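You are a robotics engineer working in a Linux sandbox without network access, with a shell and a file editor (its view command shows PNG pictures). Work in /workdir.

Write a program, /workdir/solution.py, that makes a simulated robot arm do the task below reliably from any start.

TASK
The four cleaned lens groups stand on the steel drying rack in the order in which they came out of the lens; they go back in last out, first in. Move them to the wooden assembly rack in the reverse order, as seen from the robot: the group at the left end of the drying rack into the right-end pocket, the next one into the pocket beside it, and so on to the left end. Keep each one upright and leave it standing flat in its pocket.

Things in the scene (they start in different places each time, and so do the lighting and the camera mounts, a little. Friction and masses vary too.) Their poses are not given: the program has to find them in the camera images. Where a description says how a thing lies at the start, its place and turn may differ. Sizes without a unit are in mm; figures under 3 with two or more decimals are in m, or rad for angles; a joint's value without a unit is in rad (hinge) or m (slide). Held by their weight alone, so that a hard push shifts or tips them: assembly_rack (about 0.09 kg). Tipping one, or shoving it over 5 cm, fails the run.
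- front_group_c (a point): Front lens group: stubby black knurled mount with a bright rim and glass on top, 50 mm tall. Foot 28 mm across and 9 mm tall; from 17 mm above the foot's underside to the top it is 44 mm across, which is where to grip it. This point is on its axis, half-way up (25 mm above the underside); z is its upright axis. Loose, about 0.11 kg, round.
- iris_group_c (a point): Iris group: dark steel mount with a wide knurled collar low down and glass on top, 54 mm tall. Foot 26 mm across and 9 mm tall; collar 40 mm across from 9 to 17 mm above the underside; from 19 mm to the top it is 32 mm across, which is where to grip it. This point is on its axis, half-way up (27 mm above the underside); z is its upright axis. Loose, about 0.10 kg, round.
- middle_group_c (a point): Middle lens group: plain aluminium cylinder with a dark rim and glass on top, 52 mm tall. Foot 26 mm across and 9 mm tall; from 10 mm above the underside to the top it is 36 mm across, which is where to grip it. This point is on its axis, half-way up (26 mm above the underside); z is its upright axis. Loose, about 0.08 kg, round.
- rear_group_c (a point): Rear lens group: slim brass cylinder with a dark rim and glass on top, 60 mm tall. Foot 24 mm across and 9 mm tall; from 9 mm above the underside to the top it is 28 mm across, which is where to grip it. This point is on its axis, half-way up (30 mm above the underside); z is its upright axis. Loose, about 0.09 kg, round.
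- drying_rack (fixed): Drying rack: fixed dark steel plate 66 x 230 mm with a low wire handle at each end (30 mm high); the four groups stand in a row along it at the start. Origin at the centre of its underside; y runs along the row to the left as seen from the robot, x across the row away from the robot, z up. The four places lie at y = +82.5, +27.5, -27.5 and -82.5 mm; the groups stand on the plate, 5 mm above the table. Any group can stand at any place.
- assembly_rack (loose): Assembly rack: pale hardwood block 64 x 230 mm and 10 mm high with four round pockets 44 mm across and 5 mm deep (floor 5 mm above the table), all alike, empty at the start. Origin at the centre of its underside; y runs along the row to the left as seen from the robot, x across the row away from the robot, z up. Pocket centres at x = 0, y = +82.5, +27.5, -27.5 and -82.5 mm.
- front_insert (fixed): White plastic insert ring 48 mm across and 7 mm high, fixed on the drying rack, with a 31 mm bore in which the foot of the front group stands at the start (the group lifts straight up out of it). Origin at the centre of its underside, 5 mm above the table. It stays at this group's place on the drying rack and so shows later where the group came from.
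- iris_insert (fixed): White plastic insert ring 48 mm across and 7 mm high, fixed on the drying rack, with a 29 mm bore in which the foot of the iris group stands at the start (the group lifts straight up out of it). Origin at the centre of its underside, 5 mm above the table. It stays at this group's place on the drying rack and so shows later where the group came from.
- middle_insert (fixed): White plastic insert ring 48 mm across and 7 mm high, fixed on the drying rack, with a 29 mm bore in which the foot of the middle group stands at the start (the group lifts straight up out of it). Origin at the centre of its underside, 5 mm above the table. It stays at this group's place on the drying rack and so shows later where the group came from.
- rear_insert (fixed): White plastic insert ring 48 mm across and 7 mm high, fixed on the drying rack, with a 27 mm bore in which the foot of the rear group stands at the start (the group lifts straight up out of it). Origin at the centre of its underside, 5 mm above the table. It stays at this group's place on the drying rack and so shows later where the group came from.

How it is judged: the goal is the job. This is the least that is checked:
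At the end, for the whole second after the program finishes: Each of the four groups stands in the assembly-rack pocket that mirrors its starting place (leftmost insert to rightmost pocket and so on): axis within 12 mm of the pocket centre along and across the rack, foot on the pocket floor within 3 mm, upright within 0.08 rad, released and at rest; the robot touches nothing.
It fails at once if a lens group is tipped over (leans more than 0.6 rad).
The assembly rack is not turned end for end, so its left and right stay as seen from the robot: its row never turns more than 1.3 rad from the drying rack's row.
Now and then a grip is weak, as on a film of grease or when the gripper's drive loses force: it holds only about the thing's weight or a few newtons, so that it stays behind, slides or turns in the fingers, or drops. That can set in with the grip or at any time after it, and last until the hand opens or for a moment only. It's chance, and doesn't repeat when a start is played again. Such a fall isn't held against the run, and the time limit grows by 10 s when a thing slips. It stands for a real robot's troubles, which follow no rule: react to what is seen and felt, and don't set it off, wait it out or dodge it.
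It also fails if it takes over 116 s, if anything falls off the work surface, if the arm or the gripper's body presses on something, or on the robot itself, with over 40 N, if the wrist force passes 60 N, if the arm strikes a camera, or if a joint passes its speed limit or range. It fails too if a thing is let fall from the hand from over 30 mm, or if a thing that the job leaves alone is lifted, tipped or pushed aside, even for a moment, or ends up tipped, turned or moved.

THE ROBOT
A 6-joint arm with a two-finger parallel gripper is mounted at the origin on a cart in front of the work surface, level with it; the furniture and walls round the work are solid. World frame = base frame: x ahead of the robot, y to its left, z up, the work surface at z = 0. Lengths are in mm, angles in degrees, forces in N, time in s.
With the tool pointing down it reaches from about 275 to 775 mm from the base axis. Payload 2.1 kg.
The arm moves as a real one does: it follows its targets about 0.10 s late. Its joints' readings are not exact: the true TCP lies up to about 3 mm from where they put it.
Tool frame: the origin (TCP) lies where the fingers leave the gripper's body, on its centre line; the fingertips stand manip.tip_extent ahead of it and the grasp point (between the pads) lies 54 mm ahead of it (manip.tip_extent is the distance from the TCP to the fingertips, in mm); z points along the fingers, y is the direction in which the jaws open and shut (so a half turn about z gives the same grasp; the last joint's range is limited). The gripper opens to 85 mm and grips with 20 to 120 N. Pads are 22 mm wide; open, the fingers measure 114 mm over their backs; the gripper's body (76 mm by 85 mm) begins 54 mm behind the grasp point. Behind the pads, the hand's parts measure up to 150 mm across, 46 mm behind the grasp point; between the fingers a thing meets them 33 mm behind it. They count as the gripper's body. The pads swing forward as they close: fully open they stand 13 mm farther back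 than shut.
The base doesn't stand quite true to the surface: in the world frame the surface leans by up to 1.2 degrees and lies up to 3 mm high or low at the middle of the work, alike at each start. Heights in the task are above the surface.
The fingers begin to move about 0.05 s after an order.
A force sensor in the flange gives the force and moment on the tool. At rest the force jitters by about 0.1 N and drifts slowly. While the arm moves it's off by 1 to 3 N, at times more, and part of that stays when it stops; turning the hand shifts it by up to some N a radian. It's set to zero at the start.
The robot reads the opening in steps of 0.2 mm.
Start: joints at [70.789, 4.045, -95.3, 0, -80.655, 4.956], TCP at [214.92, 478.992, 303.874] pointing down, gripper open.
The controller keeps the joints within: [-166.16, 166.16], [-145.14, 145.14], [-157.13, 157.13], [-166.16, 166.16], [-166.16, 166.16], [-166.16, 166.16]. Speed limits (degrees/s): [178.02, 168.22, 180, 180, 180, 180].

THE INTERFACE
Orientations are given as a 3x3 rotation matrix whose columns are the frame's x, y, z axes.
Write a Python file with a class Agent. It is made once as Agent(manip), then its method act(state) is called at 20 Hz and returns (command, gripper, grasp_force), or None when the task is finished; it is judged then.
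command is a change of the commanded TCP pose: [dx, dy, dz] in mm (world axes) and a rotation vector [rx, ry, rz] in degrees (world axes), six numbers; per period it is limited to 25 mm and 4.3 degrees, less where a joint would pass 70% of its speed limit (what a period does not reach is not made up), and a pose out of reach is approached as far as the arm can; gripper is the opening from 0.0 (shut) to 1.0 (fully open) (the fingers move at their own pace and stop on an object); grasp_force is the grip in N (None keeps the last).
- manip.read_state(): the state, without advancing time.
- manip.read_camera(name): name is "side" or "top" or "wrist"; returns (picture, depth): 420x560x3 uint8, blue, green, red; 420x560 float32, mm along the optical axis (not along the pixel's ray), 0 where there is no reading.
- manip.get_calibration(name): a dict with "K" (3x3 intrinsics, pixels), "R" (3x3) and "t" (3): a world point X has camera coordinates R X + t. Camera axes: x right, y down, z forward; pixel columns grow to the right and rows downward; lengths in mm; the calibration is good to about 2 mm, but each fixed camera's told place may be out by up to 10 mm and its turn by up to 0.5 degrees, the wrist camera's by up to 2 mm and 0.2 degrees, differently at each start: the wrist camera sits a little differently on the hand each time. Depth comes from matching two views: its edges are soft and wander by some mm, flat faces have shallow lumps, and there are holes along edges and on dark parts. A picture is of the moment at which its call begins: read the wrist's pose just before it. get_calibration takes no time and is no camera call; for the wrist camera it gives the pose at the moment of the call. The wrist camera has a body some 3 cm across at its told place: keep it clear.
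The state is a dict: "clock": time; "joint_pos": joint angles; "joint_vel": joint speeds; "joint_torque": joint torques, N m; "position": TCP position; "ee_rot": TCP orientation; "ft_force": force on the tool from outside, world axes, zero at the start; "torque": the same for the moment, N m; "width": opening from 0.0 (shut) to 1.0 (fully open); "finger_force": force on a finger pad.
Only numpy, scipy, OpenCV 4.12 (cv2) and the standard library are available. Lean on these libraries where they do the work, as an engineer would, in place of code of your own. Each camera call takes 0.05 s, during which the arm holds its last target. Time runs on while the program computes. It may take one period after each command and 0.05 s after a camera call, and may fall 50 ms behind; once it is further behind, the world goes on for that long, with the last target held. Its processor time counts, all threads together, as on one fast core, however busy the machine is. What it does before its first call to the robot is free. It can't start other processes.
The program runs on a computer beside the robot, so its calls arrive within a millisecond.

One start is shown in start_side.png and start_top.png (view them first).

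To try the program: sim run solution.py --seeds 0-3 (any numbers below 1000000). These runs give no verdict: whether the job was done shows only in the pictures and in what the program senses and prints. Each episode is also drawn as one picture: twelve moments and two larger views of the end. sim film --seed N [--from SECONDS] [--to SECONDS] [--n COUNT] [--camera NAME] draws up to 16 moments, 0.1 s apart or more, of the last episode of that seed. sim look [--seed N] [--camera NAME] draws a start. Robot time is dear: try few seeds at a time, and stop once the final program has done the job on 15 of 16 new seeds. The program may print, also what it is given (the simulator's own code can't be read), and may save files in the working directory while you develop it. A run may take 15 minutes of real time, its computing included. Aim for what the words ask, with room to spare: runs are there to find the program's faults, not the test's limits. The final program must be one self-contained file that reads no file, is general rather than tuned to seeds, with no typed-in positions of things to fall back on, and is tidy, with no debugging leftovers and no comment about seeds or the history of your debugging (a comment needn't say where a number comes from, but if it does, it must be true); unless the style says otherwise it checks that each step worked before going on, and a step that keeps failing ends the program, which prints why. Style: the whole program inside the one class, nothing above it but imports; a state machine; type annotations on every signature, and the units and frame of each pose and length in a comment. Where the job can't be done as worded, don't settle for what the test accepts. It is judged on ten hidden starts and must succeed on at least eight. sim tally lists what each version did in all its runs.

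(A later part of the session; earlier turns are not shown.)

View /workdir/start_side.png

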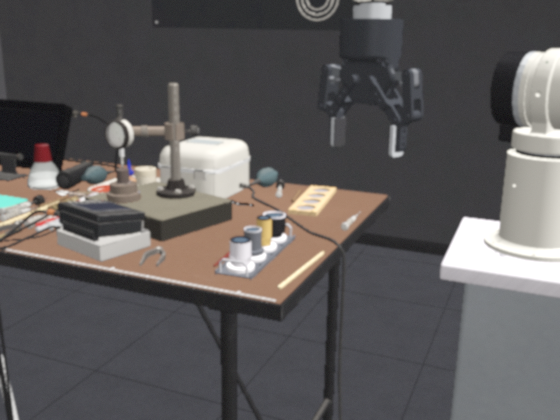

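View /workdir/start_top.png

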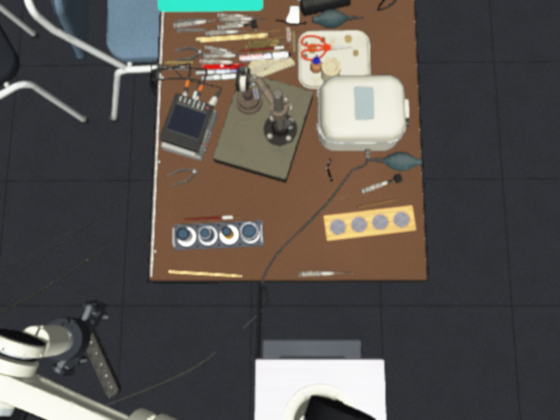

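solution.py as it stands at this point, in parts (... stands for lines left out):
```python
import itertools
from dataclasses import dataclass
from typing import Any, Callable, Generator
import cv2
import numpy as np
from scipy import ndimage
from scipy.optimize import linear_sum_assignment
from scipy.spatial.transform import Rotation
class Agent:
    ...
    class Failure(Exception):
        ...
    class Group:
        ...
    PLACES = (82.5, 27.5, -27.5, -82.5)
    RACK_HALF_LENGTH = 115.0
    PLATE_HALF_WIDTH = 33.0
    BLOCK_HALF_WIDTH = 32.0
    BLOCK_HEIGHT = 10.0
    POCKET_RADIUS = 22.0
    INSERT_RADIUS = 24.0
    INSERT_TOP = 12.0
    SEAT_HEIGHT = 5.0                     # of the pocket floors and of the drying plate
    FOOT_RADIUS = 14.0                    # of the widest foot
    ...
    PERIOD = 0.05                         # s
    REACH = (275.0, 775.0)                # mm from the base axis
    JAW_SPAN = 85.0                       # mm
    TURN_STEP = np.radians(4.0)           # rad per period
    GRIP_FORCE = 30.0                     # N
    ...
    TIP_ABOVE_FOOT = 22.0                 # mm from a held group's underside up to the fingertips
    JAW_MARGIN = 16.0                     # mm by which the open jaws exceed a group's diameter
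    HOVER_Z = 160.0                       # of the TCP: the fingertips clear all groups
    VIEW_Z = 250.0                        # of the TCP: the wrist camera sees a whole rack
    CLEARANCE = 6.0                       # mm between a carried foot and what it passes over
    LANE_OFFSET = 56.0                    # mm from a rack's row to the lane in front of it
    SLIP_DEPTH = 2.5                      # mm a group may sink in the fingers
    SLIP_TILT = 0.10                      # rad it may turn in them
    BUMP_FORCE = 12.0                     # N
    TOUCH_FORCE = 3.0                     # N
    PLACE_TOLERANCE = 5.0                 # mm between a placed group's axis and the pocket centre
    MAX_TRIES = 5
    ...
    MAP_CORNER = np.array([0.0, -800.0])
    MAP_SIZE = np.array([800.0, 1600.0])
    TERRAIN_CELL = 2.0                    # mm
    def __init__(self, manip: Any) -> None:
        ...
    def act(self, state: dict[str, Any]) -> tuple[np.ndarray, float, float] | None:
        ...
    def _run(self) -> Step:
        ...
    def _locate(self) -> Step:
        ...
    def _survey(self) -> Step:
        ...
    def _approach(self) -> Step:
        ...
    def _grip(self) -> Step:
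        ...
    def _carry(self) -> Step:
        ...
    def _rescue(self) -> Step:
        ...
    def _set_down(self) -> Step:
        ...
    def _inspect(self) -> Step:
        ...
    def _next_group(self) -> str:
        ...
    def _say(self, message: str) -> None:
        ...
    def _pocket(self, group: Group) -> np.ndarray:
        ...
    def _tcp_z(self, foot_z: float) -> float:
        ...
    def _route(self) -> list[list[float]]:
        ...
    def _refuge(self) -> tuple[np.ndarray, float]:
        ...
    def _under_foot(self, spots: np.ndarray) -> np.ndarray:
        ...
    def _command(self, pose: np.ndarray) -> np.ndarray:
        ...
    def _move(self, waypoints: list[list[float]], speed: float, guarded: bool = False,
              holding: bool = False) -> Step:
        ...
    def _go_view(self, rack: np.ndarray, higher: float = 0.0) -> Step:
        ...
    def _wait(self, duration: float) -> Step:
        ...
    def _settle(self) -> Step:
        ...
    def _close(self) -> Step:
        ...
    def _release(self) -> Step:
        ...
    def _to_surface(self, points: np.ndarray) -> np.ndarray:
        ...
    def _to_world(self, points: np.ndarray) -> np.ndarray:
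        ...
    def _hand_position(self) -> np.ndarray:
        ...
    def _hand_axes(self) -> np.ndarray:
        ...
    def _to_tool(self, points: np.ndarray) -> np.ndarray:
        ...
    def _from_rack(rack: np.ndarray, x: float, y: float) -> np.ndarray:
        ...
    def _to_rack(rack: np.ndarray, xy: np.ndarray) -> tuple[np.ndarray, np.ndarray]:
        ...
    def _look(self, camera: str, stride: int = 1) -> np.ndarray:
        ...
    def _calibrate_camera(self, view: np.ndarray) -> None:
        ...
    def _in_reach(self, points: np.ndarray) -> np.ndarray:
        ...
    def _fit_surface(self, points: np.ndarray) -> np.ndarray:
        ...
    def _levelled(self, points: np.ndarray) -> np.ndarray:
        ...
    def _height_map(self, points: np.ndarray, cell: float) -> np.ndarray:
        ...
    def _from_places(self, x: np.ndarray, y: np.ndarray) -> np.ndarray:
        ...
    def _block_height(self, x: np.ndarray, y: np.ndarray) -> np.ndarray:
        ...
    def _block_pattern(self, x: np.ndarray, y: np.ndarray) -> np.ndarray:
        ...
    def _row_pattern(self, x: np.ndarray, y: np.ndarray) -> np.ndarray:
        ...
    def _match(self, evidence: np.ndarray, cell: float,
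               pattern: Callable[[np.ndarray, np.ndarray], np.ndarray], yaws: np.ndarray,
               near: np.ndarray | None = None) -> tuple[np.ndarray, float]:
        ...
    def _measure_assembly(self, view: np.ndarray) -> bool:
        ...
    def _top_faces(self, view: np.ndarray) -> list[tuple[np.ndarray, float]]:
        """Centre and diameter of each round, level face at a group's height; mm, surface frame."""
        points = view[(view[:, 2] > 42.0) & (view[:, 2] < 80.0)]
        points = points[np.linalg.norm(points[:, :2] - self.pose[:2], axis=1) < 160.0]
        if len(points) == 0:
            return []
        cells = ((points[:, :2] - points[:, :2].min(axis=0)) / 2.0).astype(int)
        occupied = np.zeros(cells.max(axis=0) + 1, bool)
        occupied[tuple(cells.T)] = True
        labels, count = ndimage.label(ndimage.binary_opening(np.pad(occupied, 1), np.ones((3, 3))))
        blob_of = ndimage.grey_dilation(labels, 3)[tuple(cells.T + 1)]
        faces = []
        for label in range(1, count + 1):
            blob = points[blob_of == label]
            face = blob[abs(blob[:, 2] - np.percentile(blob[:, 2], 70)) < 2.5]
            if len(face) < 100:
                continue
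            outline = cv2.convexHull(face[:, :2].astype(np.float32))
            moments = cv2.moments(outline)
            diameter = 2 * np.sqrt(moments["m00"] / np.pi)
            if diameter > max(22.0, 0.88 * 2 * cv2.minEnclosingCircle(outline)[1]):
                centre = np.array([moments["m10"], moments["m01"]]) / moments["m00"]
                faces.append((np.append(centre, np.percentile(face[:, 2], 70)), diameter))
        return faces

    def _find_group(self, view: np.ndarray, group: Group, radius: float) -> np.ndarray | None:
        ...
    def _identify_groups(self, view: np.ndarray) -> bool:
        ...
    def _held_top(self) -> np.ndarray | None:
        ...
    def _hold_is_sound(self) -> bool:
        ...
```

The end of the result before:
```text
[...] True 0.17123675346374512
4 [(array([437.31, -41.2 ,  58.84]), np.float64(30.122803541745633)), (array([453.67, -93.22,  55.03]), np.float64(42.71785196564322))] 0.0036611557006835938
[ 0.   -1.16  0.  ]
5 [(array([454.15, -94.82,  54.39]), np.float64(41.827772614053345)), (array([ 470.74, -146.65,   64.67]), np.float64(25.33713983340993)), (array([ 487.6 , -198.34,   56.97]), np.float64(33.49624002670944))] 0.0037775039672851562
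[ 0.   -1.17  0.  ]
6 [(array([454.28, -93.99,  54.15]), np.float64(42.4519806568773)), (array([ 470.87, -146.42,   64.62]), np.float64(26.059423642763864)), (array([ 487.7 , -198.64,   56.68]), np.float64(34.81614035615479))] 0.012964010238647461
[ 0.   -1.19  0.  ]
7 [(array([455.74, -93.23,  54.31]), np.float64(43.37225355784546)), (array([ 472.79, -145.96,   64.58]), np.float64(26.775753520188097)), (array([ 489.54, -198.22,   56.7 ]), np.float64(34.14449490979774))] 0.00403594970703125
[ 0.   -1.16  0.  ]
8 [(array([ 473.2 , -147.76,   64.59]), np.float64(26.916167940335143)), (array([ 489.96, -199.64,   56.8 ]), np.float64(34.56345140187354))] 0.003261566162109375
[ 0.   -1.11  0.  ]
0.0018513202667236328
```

```bash
cd /workdir; python3 - <<'E'
s=open('solution.py').read()
s=s.replace("""np.percentile(face[:, 2], 70)), diameter))
""","""np.percentile(face[:, 2], 70)),
                              diameter + 1.5))   # the depth has holes along the rim
""")
open('solution.py','w').write(s)
E
touch VERBOSE; cat solution.py dbg_tail.py > dbg.py; sim run dbg.py --seeds 1
```

```text
seed 1: ran (29.77 s, 0.57 s of it while the program computed)
  peaks (forces smoothed over 0.04 s; joint_speed as a share of its limit): {'wrist_N': 47.08, 'joint_speed': 0.37}
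  printed:
       [locate 0.0-0.0] dF [0. 0. 0.] dry [ 4.58e+02 -1.10e+02  3.10e-01] asm [5.10e+02 2.42e+02 1.57e-01]
       [survey 0.0-4.7] dF [4.4 5.2 2.8] dry [ 4.6382e+02 -1.2000e+02  3.1000e-01] asm [5.175e+02 2.295e+02 1.400e-01] camerr -1.13 front1 iris0 middle3 rear2
       [approach 4.7-6.2] dF [2.3 2.7 2.4] iris [438.4 -41.1   4.5]
       [grip 6.2-8.0] dF [ 1.6  1.7 11. ] top [4.03e+01 1.00e-02] w 31.7 ff 4.2
       [carry 8.0-8.5] dF [0.8 0.9 1.4] sink/tilt [ 0.09 -0.01] [ 3.05 -0.  ] foot z 10.5
       8.7 s  the iris group slipped or was bumped; it sank 6.3 mm
       [rescue 8.5-9.2] dF [0.5 0.5 1. ] 
       [set_down 9.2-11.2] dF [1.9 1.  2.5] 
       [inspect 11.2-12.8] dF [2.1 2.2 1.8] dry [ 4.6382e+02 -1.2000e+02  3.1000e-01] asm [5.175e+02 2.295e+02 1.480e-01]
       [approach 12.8-14.5] dF [2.  1.7 2.2] iris [438.7 -41.2   4.5]
       [grip 14.5-16.3] dF [ 2.   1.4 11.2] top [40.44  0.  ] w 31.0 ff 29.6
       [carry 16.3-20.8] dF [24.4 45.  33.9] sink/tilt [-0.1  -0.01] [0.05 0.01] foot z 20.4
      21.0 s  the iris group slipped or was bumped; it sank -0.4 mm
       [rescue 20.8-21.5] dF [13.  17.5 17.7] 
       [set_down 21.5-23.3] dF [10.4  9.4 33.4] 
       [inspect 23.3-25.1] dF [9.  6.3 2.2] dry [ 4.6382e+02 -1.2000e+02  3.1000e-01] asm [5.175e+02 2.295e+02 1.400e-01]
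      28.5 s  stopped in APPROACH: the iris group does not stand upright where it was left
    tag 214430332
seed 1 drawn, picture: /workdir/pics/film_3_1.png
1 run
```

View /workdir/pics/film_3_1.png

```bash
cd /workdir; cat > lg.py <<'E'
import pickle,sys,numpy as np
np.set_printoptions(precision=1,suppress=True,linewidth=200)
log,holds,cl=pickle.load(open(f'd/{sys.argv[1]}_log.pkl','rb'))
a,b=map(float,sys.argv[2:4])
for l in log:
    if a<=l['clock']<=b:
        h=[x for x in holds if abs(x[0]-l['clock'])<0.02]
        print(f"{l['clock']:.2f}",l['cur'],l['position'],l['pose'][:3],round(l['pose'][3],2),'F',l['ft_force'],f"w {l['width']*85:.1f} ff {l['finger_force']:.1f}",[(round(float(x[1]),1),round(float(x[2]),2)) for x in h])
E
python3 lg.py 214430332 7.3 10.2; echo; python3 lg.py 214430332 15.6 22.5; sim film --seed 1 --from 19.8 --to 23 --n 12 --camera wrist
```

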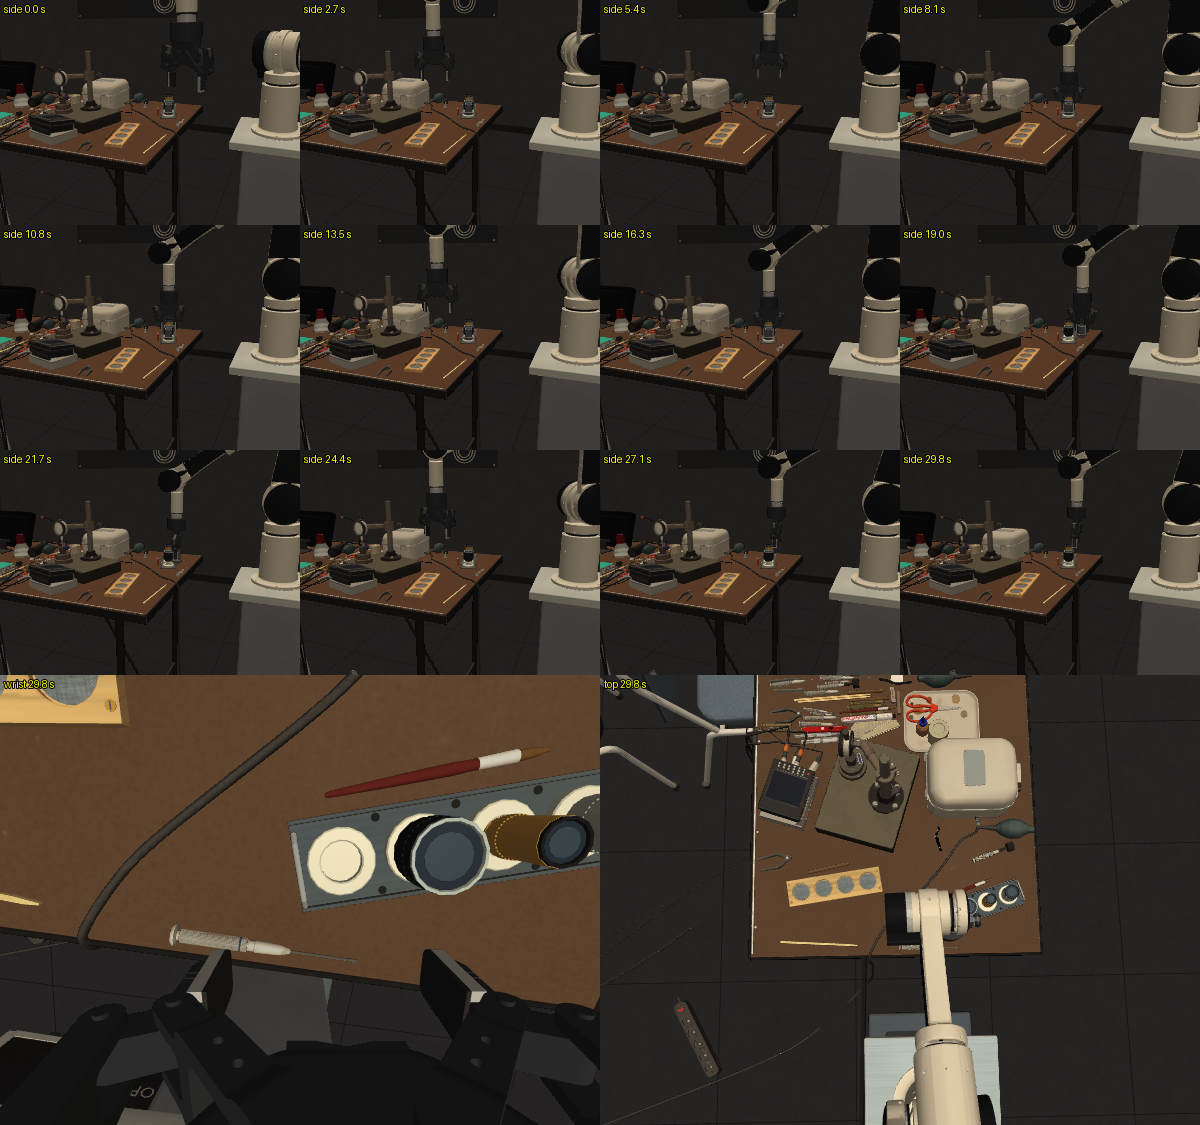

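```text
7.34 grip [437.1 -41.1  98.4] [438.4 -41.1  97.6] 1.88 F [2.1 4.2 0.5] w 48.0 ff 0.0 []
7.39 grip [437.2 -41.1  98. ] [438.4 -41.1  97.6] 1.88 F [2.1 3.4 0.6] w 48.0 ff 0.0 []
7.44 grip [437.3 -41.1  98.1] [438.4 -41.1  97.6] 1.88 F [1.7 3.6 0.8] w 48.0 ff 0.0 []
7.49 grip [437.4 -41.1  98. ] [438.4 -41.1  97.6] 1.88 F [1.9 3.8 0.6] w 48.0 ff 0.0 []
7.54 grip [437.4 -41.1  98. ] [438.4 -41.1  97.6] 1.88 F [1.8 3.7 0.7] w 48.0 ff 0.0 []
7.59 grip [437.4 -41.1  98. ] [438.4 -41.1  97.6] 1.88 F [1.8 3.7 0.7] w 48.0 ff 0.0 []
7.64 grip [437.4 -41.1  98. ] [438.4 -41.1  97.6] 1.88 F [1.9 3.6 0.6] w 42.2 ff 0.0 []
7.69 grip [437.4 -41.1  98. ] [438.4 -41.1  97.6] 1.88 F [1.8 3.7 0.4] w 34.8 ff 0.0 []
7.74 grip [437.5 -41.2  98.1] [438.4 -41.1  97.6] 1.88 F [ 2.3  5.  10.2] w 31.0 ff 30.0 []
7.79 grip [437.5 -41.2  98.2] [438.4 -41.1  97.6] 1.88 F [1.8 4.1 4.7] w 31.0 ff 29.6 []
7.84 grip [437.4 -41.2  98.1] [438.4 -41.1  97.6] 1.88 F [1.9 4.3 4.8] w 31.0 ff 29.6 []
7.89 grip [437.5 -41.2  98.2] [438.4 -41.1  97.6] 1.88 F [2.  3.9 4.8] w 31.0 ff 29.6 []
7.94 grip [437.5 -41.2  98.2] [438.4 -41.1  97.6] 1.88 F [2.5 3.7 2.9] w 31.0 ff 29.6 []
7.99 grip [437.4 -41.2  98.1] [438.4 -41.1  97.6] 1.88 F [2.3 3.8 0.2] w 31.5 ff 12.1 []
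8.04 grip [437.4 -41.2  98.1] [438.4 -41.1  97.6] 1.88 F [2.4 3.4 0.9] w 31.7 ff 4.2 [(40.3, 0.01)]
8.14 carry [437.4 -41.2  98.1] [438.4 -41.1  97.9] 1.88 F [2.5 3.7 0.8] w 31.7 ff 3.4 []
8.19 carry [437.4 -41.2  98.1] [438.4 -41.1  98.5] 1.88 F [2.2 4.  0.7] w 31.7 ff 3.3 [(40.4, -0.01)]
8.29 carry [437.4 -41.1  98.5] [438.4 -41.1  99.3] 1.88 F [2.1 3.7 0.8] w 31.7 ff 3.3 []
8.34 carry [437.2 -41.1  98.9] [438.4 -41.1 100.5] 1.88 F [2.9 3.3 0.1] w 31.7 ff 3.3 [(41.1, 0.01)]
8.44 carry [436.9 -41.2 100.2] [438.4 -41.1 101.9] 1.88 F [ 2.2  4.2 -0.6] w 31.7 ff 3.1 []
8.49 carry [436.8 -41.2 101. ] [438.4 -41.1 103.6] 1.88 F [ 2.8  4.  -0.5] w 31.7 ff 3.1 [(43.3, -0.01)]
8.59 rescue [437.1 -41.2 103.5] [438.4 -41.1 103.6] 1.88 F [ 2.2  4.  -0.3] w 31.7 ff 2.8 []
8.64 rescue [437.3 -41.2 104.1] [438.4 -41.1 103.6] 1.88 F [ 1.8  4.  -0.2] w 31.7 ff 2.8 []
8.69 rescue [437.4 -41.1 104.3] [438.4 -41.1 103.6] 1.88 F [ 2.   3.9 -0.4] w 31.7 ff 2.8 []
8.74 rescue [437.4 -41.2 104.3] [438.4 -41.1 103.6] 1.88 F [ 2.2  3.9 -0.4] w 31.7 ff 2.8 [(46.6, -0.0)]
8.84 rescue [437.3 -41.2 104.3] [438.4 -41.1 103.6] 1.88 F [ 2.1  4.  -0.3] w 31.7 ff 3.3 []
8.89 rescue [437.4 -41.2 104.3] [438.4 -41.1 103.6] 1.88 F [ 2.1  3.7 -0.4] w 31.7 ff 3.3 []
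8.94 rescue [437.4 -41.2 104.3] [438.4 -41.1 103.6] 1.88 F [ 1.7  3.8 -0.2] w 31.7 ff 3.3 []
8.99 rescue [437.4 -41.2 104.4] [438.4 -41.1 103.6] 1.88 F [ 1.9  4.2 -0.6] w 31.7 ff 3.3 []
9.04 rescue [437.4 -41.2 104.3] [438.4 -41.1 103.6] 1.88 F [ 1.7  4.  -0.2] w 31.7 ff 3.3 []
9.09 rescue [437.4 -41.2 104.3] [438.4 -41.1 103.6] 1.88 F [1.7 3.9 0.1] w 31.7 ff 3.4 []
9.14 rescue [437.4 -41.2 104.3] [438.4 -41.1 103.6] 1.88 F [2.  4.  0.3] w 31.7 ff 3.4 []
9.19 rescue [437.4 -41.2 104.3] [438.4 -41.1 103.6] 1.88 F [2.1 3.9 0.4] w 31.7 ff 3.4 []
9.24 rescue [437.4 -41.2 104.2] [438.4 -41.1 103.6] 1.88 F [2.  4.2 0.2] w 31.7 ff 3.4 [(46.4, 0.02)]
9.34 set_down [437.4 -41.2 104.2] [438.4 -41.1 103.6] 1.88 F [2.1 4.  0.3] w 31.7 ff 3.4 []
9.39 set_down [437.4 -41.2 104.2] [438.4 -41.1 103.6] 1.88 F [2.2 4.2 0.3] w 31.7 ff 3.4 []
9.44 set_down [437.4 -41.1 104.2] [438.4 -41.1 103.6] 1.88 F [2.  4.1 0.3] w 31.7 ff 3.4 []
9.49 set_down [437.4 -41.1 104.1] [438.4 -41.1 103.6] 1.88 F [2.2 4.1 0.1] w 31.7 ff 3.4 []
9.54 set_down [437.4 -41.1 104.1] [438.4 -41.1 103.3] 1.88 F [2.5 4.  0.2] w 31.7 ff 3.4 []
9.59 set_down [437.3 -41.1 104.1] [438.4 -41.1 103. ] 1.88 F [2.4 4.2 0.5] w 31.7 ff 3.4 []
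9.64 set_down [437.2 -41.1 103.9] [438.4 -41.1 102.7] 1.88 F [2.4 3.9 0.5] w 31.7 ff 3.4 []
9.69 set_down [437.3 -41.1 103.6] [438.4 -41.1 102.4] 1.88 F [2.4 4.2 0.7] w 31.7 ff 3.4 []
9.74 set_down [437.3 -41.1 103.3] [438.4 -41.1 102.1] 1.88 F [2.1 4.  1.4] w 31.7 ff 3.5 []
9.79 set_down [437.5 -41.1 103. ] [438.4 -41.1 101.8] 1.88 F [1.6 3.7 0.9] w 31.7 ff 3.5 []
9.84 set_down [437.5 -41.1 102.7] [438.4 -41.1 101.5] 1.88 F [1.5 3.9 0.9] w 31.7 ff 3.5 []
9.89 set_down [437.7 -41.1 102.5] [438.4 -41.1 101.2] 1.88 F [1.7 3.8 0.5] w 31.7 ff 3.6 []
9.94 set_down [437.7 -41.1 102.3] [438.4 -41.1 100.9] 1.88 F [1.3 3.9 0.4] w 31.7 ff 3.6 []
9.99 set_down [437.7 -41.1 101.9] [438.4 -41.1 100.6] 1.88 F [1.4 3.6 0. ] w 31.7 ff 3.6 []
10.04 set_down [437.7 -41.1 101.6] [438.4 -41.1 100.6] 1.88 F [2.6 3.5 0.6] w 31.7 ff 3.7 []
10.09 set_down [437.5 -41.1 101.3] [438.4 -41.1 100.6] 1.88 F [2.4 3.9 0.2] w 37.6 ff 0.0 []
10.14 set_down [437.4 -41.1 101.1] [438.4 -41.1 100.6] 1.88 F [2.4 3.5 0.6] w 44.8 ff 0.0 []
10.19 set_down [437.4 -41.1 101.1] [438.4 -41.1 100.6] 1.88 F [2.6 3.9 0.4] w 48.0 ff 0.0 []

15.62 grip [437.4 -41.2  98.4] [438.7 -41.2  97.6] 1.88 F [ 2.   3.6 -0.4] w 48.0 ff 0.0 []
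15.68 grip [437.5 -41.2  98. ] [438.7 -41.2  97.6] 1.88 F [2.  3.7 0.2] w 48.0 ff 0.0 []
15.72 grip [437.6 -41.2  98. ] [438.7 -41.2  97.6] 1.88 F [2.  3.6 0.1] w 48.0 ff 0.0 []
15.78 grip [437.6 -41.2  98. ] [438.7 -41.2  97.6] 1.88 F [ 2.1  4.  -0. ] w 48.0 ff 0.0 []
15.82 grip [437.6 -41.2  98. ] [438.7 -41.2  97.6] 1.88 F [ 1.9  4.2 -0. ] w 48.0 ff 0.0 []
15.88 grip [437.7 -41.2  98. ] [438.7 -41.2  97.6] 1.88 F [1.9 3.9 0. ] w 48.0 ff 0.0 []
15.93 grip [437.7 -41.2  98. ] [438.7 -41.2  97.6] 1.88 F [ 1.7  4.1 -0.3] w 42.2 ff 0.0 []
15.97 grip [437.6 -41.2  98. ] [438.7 -41.2  97.6] 1.88 F [ 1.9  4.  -0. ] w 34.8 ff 0.0 []
16.02 grip [437.8 -41.2  98.1] [438.7 -41.2  97.6] 1.88 F [ 1.6  3.9 10.8] w 31.0 ff 30.2 []
16.07 grip [437.7 -41.2  98.2] [438.7 -41.2  97.6] 1.88 F [1.6 3.6 4.4] w 31.0 ff 29.6 []
16.12 grip [437.7 -41.2  98.2] [438.7 -41.2  97.6] 1.88 F [1.4 3.6 4.5] w 31.0 ff 29.6 []
16.18 grip [437.7 -41.2  98.2] [438.7 -41.2  97.6] 1.88 F [1.5 3.2 4.5] w 31.0 ff 29.6 []
16.23 grip [437.7 -41.2  98.2] [438.7 -41.2  97.6] 1.88 F [1.2 3.5 4.6] w 31.0 ff 29.6 []
16.27 grip [437.7 -41.2  98.2] [438.7 -41.2  97.6] 1.88 F [1.5 3.4 4.6] w 31.0 ff 29.6 []
16.32 grip [437.7 -41.2  98.1] [438.7 -41.2  97.6] 1.88 F [1.6 3.4 4.6] w 31.0 ff 29.6 [(40.4, 0.0)]
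16.43 carry [437.7 -41.2  98.1] [438.7 -41.2  97.9] 1.88 F [1.6 3.3 4.3] w 31.0 ff 29.6 []
16.48 carry [437.7 -41.2  98.2] [438.7 -41.2  98.4] 1.88 F [1.4 3.3 2.1] w 31.0 ff 29.5 [(40.5, 0.0)]
16.57 carry [437.6 -41.2  98.5] [438.7 -41.2  99.3] 1.88 F [ 2.   3.9 -0.8] w 31.0 ff 29.8 []
16.62 carry [437.4 -41.2  98.8] [438.7 -41.2 100.4] 1.88 F [ 1.9  4.1 -0.7] w 31.0 ff 29.8 [(40.4, 0.0)]
16.73 carry [437.2 -41.2 100.2] [438.7 -41.2 101.9] 1.88 F [ 1.8  4.  -0.8] w 31.0 ff 29.8 []
16.77 carry [437.  -41.2 100.9] [438.7 -41.2 103.6] 1.88 F [ 2.5  3.5 -1.7] w 31.0 ff 29.8 [(40.4, 0.0)]
16.88 carry [437.1 -41.2 103.4] [438.7 -41.2 105.6] 1.88 F [ 2.5  4.  -1.9] w 31.0 ff 29.8 []
16.93 carry [437.2 -41.2 104.6] [438.7 -41.2 107.5] 1.88 F [ 2.5  3.9 -1.9] w 31.0 ff 29.8 [(40.5, 0.01)]
17.02 carry [437.5 -41.2 107.6] [438.7 -41.2 109.1] 1.88 F [ 2.3  3.5 -1.1] w 31.0 ff 29.8 []
17.07 carry [437.5 -41.2 108.7] [438.7 -41.2 110.4] 1.88 F [ 2.6  3.7 -1.9] w 31.0 ff 29.8 [(40.4, 0.01)]
17.18 carry [437.6 -41.2 110.7] [438.7 -41.2 111.4] 1.88 F [ 2.7  4.6 -1.5] w 31.0 ff 29.8 []
17.23 carry [437.5 -41.2 111.4] [438.7 -41.2 112.2] 1.88 F [ 2.2  4.8 -1.9] w 31.0 ff 29.8 [(40.4, 0.0)]
17.32 carry [437.5 -41.2 112.5] [438.7 -41.2 112.6] 1.88 F [ 2.4  4.  -2. ] w 31.0 ff 29.8 []
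17.38 carry [437.5 -41.2 112.8] [438.7 -41.2 112.8] 1.88 F [ 2.6  3.9 -2.2] w 31.0 ff 29.8 [(40.4, 0.0)]
17.48 carry [437.5 -41.2 113.2] [438.7 -41.2 112.8] 1.88 F [ 2.6  4.2 -1.5] w 31.0 ff 29.8 []
17.52 carry [437.5 -41.2 113.2] [438.7 -41.2 112.8] 1.88 F [ 2.9  3.8 -1.6] w 31.0 ff 29.8 [(40.5, -0.0)]
17.62 carry [437.5 -41.2 113.2] [437.8 -41.5 112.8] 1.88 F [ 2.4  4.1 -1.8] w 31.0 ff 29.8 []
17.68 carry [437.5 -41.3 113.5] [436.  -42.  112.8] 1.88 F [ 2.7  4.  -1.7] w 31.0 ff 29.8 [(40.4, 0.0)]
17.77 carry [435.6 -41.9 113.6] [433.4 -42.9 112.8] 1.88 F [ 2.7  4.7 -1.1] w 31.0 ff 29.8 []
17.82 carry [434.1 -42.4 113.5] [429.8 -44.  112.8] 1.88 F [ 3.6  5.  -1.1] w 31.0 ff 29.8 [(40.4, -0.0)]
17.93 carry [429.1 -43.9 113.3] [425.4 -45.4 112.8] 1.88 F [ 2.7  4.  -1.2] w 31.0 ff 29.8 []
17.98 carry [426.7 -44.7 113.3] [420.1 -47.1 112.8] 1.88 F [ 3.2  4.3 -1. ] w 31.0 ff 29.8 [(40.3, 0.01)]
18.07 carry [419.5 -46.9 113.2] [413.9 -49.1 112.8] 1.88 F [ 2.8  4.6 -0.5] w 31.0 ff 29.8 []
18.12 carry [416.2 -48.  113.3] [407.7 -51.1 112.8] 1.88 F [ 3.8  3.7 -0.5] w 31.0 ff 29.8 [(40.4, 0.01)]
18.23 carry [407.4 -50.8 113.1] [401.9 -52.9 112.8] 1.88 F [ 1.9  3.3 -0.9] w 31.0 ff 29.8 []
18.27 carry [404.2 -52.  113.4] [396.9 -54.5 112.8] 1.86 F [ 4.1  4.7 -0.9] w 31.0 ff 29.8 [(40.4, 0.0)]
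18.38 carry [396.5 -54.4 113.3] [392.8 -55.8 112.8] 1.84 F [ 2.4  3.9 -0.8] w 31.0 ff 29.8 []
18.43 carry [394.1 -55.2 113.4] [389.6 -56.8 112.8] 1.8 F [ 2.8  4.1 -1.1] w 31.0 ff 29.8 [(40.4, -0.01)]
18.52 carry [389.1 -56.8 113.2] [387.3 -57.6 112.8] 1.76 F [ 2.2  3.9 -0.6] w 31.0 ff 29.8 []
18.57 carry [387.6 -57.3 113.2] [385.9 -58.  112.8] 1.71 F [ 2.9  3.7 -1.7] w 31.0 ff 29.8 [(40.4, 0.0)]
18.68 carry [385.  -58.1 113.1] [385.3 -58.2 112.8] 1.64 F [ 2.9  2.5 -1.3] w 31.0 ff 29.8 []
18.73 carry [384.5 -58.2 113.1] [385.3 -58.2 112.8] 1.57 F [ 2.6  1.8 -1.3] w 31.0 ff 29.8 [(40.4, -0.01)]
18.82 carry [384.2 -58.3 113. ] [385.3 -58.2 112.8] 1.5 F [ 2.7  2.2 -0.6] w 31.0 ff 29.8 []
18.88 carry [384.2 -58.3 113. ] [385.3 -58.2 112.8] 1.43 F [ 2.1  1.8 -0.9] w 31.0 ff 29.8 [(40.5, 0.01)]
18.98 carry [384.2 -58.3 113. ] [385.3 -58.2 112.8] 1.36 F [ 2.2  1.9 -0.8] w 31.0 ff 29.8 []
19.02 carry [384.2 -58.3 113. ] [385.3 -58.2 112.8] 1.29 F [ 1.2  1.6 -1.4] w 31.0 ff 29.8 [(40.5, 0.0)]
19.12 carry [384.2 -58.3 113. ] [385.3 -58.2 112.8] 1.23 F [ 1.   0.5 -1.6] w 31.0 ff 29.8 []
19.18 carry [384.2 -58.3 113. ] [385.3 -58.2 112.8] 1.16 F [ 1.   0.4 -0.7] w 31.0 ff 29.8 [(40.5, -0.0)]
19.27 carry [384.1 -58.3 113. ] [385.3 -58.2 112.8] 1.09 F [ 1.8  0.2 -1.8] w 31.0 ff 29.8 []
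19.32 carry [384.1 -58.3 113. ] [385.3 -58.2 112.8] 1.02 F [ 0.5 -0.4 -1.3] w 31.0 ff 29.8 [(40.4, 0.0)]
19.43 carry [384.1 -58.3 112.9] [385.3 -58.2 112.8] 0.95 F [ 0.3 -0.1 -1. ] w 31.0 ff 29.8 []
19.48 carry [384.1 -58.3 113. ] [385.3 -58.2 112.8] 0.88 F [-0.1 -0.4 -1.3] w 31.0 ff 29.8 [(40.4, -0.0)]
19.57 carry [384.1 -58.3 112.9] [385.3 -58.2 112.8] 0.81 F [-0.3 -0.1 -1.4] w 31.0 ff 29.8 []
19.62 carry [384.1 -58.3 112.9] [385.3 -58.2 112.8] 0.74 F [-1.5 -0.4 -1.2] w 31.0 ff 29.8 [(40.4, 0.0)]
19.73 carry [384.  -58.3 112.9] [385.3 -58.2 112.8] 0.67 F [-1.7 -0.3 -1.8] w 31.0 ff 29.8 []
19.77 carry [384.  -58.3 112.9] [385.3 -58.2 112.8] 0.6 F [-1.1 -1.5 -1.4] w 31.0 ff 29.8 [(40.5, 0.01)]
19.88 carry [384.  -58.3 112.9] [385.3 -58.2 112.8] 0.53 F [-1.8 -0.9 -1.5] w 31.0 ff 29.8 []
19.93 carry [384.  -58.3 112.9] [385.3 -58.2 112.8] 0.46 F [-2.9 -0.9 -2. ] w 31.0 ff 29.8 [(40.4, 0.0)]
20.02 carry [384.  -58.3 112.9] [385.3 -58.2 112.8] 0.39 F [-3.5 -0.5 -1.3] w 31.0 ff 29.8 []
20.07 carry [384.  -58.3 112.9] [385.6 -57.8 112.8] 0.32 F [-4.1 -1.1 -1.1] w 31.0 ff 29.8 [(40.4, 0.0)]
20.18 carry [384.  -58.2 112.9] [386.3 -56.5 112.8] 0.27 F [-4.3 -0.7 -0.5] w 31.0 ff 29.8 []
20.23 carry [384.1 -57.7 112.8] [387.5 -54.4 112.8] 0.23 F [-4.5 -0.7 -1. ] w 31.0 ff 29.8 [(40.5, 0.01)]
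20.32 carry [385.2 -55.3 112.8] [389.1 -51.5 112.8] 0.19 F [-4.9 -0.9 -1.5] w 31.0 ff 29.8 []
20.38 carry [386.  -53.7 112.8] [391.2 -47.8 112.8] 0.17 F [-5.1 -1.4 -1.3] w 31.0 ff 29.8 [(40.5, 0.0)]
20.48 carry [388.8 -49.  112.9] [393.7 -43.3 112.8] 0.15 F [-5.1 -1.4 -1.5] w 31.0 ff 29.8 []
20.52 carry [390.1 -46.4 112.9] [396.8 -38.  112.8] 0.15 F [-5.4 -1.3 -0.6] w 31.0 ff 29.8 [(40.5, -0.01)]
20.62 carry [394.3 -39.4 113. ] [400.  -32.3 112.8] 0.15 F [-5.9 -2.1 -1.3] w 31.0 ff 29.8 []
20.68 carry [396.2 -36.  112.9] [403.2 -26.7 112.8] 0.15 F [-6.4 -1.7 -0.8] w 31.0 ff 29.8 [(40.4, -0.0)]
20.77 carry [400.4 -31.1 113.9] [406.4 -21.  112.8] 0.15 F [-20.3 -37.   22.6] w 31.0 ff 33.8 []
20.82 carry [402.1 -29.5 114.4] [401.4 -31.1 113.5] 0.15 F [-19.9 -40.   31.7] w 31.0 ff 39.2 []
20.88 rescue [402.1 -29.4 114.3] [401.4 -31.1 113.5] 0.15 F [-19.3 -19.4  20.9] w 31.0 ff 35.1 []
20.93 rescue [400.8 -30.2 114. ] [401.4 -31.1 113.5] 0.15 F [-12.   -4.5  11.7] w 31.0 ff 32.9 []
20.98 rescue [400.5 -31.  114. ] [401.4 -31.1 113.5] 0.15 F [-7.3 -1.9  3.5] w 31.0 ff 32.1 []
21.02 rescue [400.5 -31.3 114.1] [401.4 -31.1 113.5] 0.15 F [-6.3 -3.1  3.3] w 31.0 ff 32.2 [(40.0, 0.07)]
21.12 rescue [400.6 -31.4 114.2] [401.4 -30.8 113.5] 0.15 F [-6.7 -3.7  4.7] w 31.0 ff 32.3 []
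21.18 rescue [400.6 -31.3 114.1] [401.3 -30.3 113.5] 0.15 F [-6.2 -4.7  5.7] w 31.0 ff 32.5 []
21.23 rescue [400.6 -31.1 114.1] [401.2 -29.4 113.5] 0.15 F [-7.1 -8.4  7.9] w 31.0 ff 32.8 []
21.27 rescue [400.5 -30.8 114.1] [401.  -28.3 113.5] 0.15 F [ -8.1 -10.2   9.1] w 31.0 ff 33.1 []
21.32 rescue [400.4 -30.3 114.1] [400.8 -26.9 113.5] 0.15 F [ -9.7 -14.2  11.2] w 31.0 ff 33.6 []
21.38 rescue [400.1 -29.7 114.1] [401.4 -30.4 113.7] 0.15 F [-11.6 -15.8  12.3] w 31.0 ff 34.0 []
21.43 rescue [399.8 -29.6 114.1] [401.4 -30.4 113.7] 0.15 F [-12.8  -6.2  13.2] w 31.0 ff 33.2 []
21.48 rescue [399.6 -29.9 114. ] [401.4 -30.4 113.7] 0.15 F [-11.2  -3.2   9.4] w 31.0 ff 32.7 [(40.1, 0.07)]
21.57 set_down [399.6 -30.3 114. ] [401.4 -30.4 113.4] 0.15 F [-9.2 -4.   8.6] w 31.0 ff 32.6 []
21.62 set_down [399.7 -30.4 113.9] [401.4 -30.4 112.9] 0.15 F [-9.8 -5.5 11. ] w 31.0 ff 32.7 []
21.68 set_down [399.7 -30.4 113.8] [401.4 -30.4 112. ] 0.15 F [-11.6  -6.3  16.7] w 31.0 ff 33.3 []
21.73 set_down [399.9 -30.4 113.6] [401.4 -30.4 110.9] 0.15 F [-14.6  -6.8  25.9] w 31.0 ff 34.0 []
21.77 set_down [400.1 -30.6 113.3] [400.9 -30.5 113.2] 0.15 F [-14.7  -7.   32.4] w 31.0 ff 34.5 []
21.82 set_down [400.2 -30.6 113.4] [400.9 -30.5 113.2] 0.15 F [-10.   -6.7  18.3] w 31.0 ff 33.4 []
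21.88 set_down [400.2 -30.7 113.7] [400.9 -30.5 113.2] 0.15 F [-8.6 -7.2  9.5] w 31.0 ff 32.8 []
21.93 set_down [400.2 -30.7 113.9] [400.9 -30.5 113.2] 0.15 F [-9.1 -8.  10.2] w 31.0 ff 33.0 []
21.98 set_down [400.3 -30.7 113.9] [400.9 -30.5 113.2] 0.15 F [-9.3 -7.8 10.7] w 31.0 ff 33.0 []
22.02 set_down [400.3 -30.8 113.9] [400.9 -30.5 112.9] 0.15 F [-9.3 -7.9 11.3] w 31.0 ff 33.1 []
22.07 set_down [400.3 -30.7 113.9] [400.9 -30.5 112.6] 0.15 F [-9.1 -7.9 11.3] w 31.0 ff 33.1 []
22.12 set_down [400.3 -30.8 113.9] [400.9 -30.5 112.3] 0.15 F [-9.6 -8.  11.9] w 31.0 ff 33.1 []
22.18 set_down [400.3 -30.7 113.8] [400.9 -30.5 112. ] 0.15 F [-10.5  -8.2  14.7] w 31.0 ff 33.4 []
22.23 set_down [400.3 -30.8 113.8] [401.4 -30.4 113.4] 0.15 F [-10.6  -8.9  17.3] w 31.0 ff 33.6 []
22.27 set_down [400.3 -30.8 113.8] [401.4 -30.4 113.4] 0.15 F [-10.1  -9.1  15.5] w 31.0 ff 33.5 []
22.32 set_down [400.2 -30.4 113.6] [401.4 -30.4 113.4] 0.15 F [-5.3  0.2 -0.1] w 37.0 ff 0.0 []
22.38 set_down [400.2 -30.3 113.6] [401.4 -30.4 113.4] 0.15 F [-5.7 -0.6  0.2] w 44.3 ff 0.0 []
22.43 set_down [400.2 -30.3 113.6] [401.4 -30.4 113.4] 0.15 F [-5.5 -0.3 -0.2] w 47.8 ff 0.0 []
22.48 set_down [400.2 -30.3 113.5] [401.4 -30.4 113.4] 0.15 F [-5.3 -0.1  0.1] w 48.0 ff 0.0 []
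picture: /workdir/pics/part_0_1.png
```

View /workdir/pics/part_0_1.png

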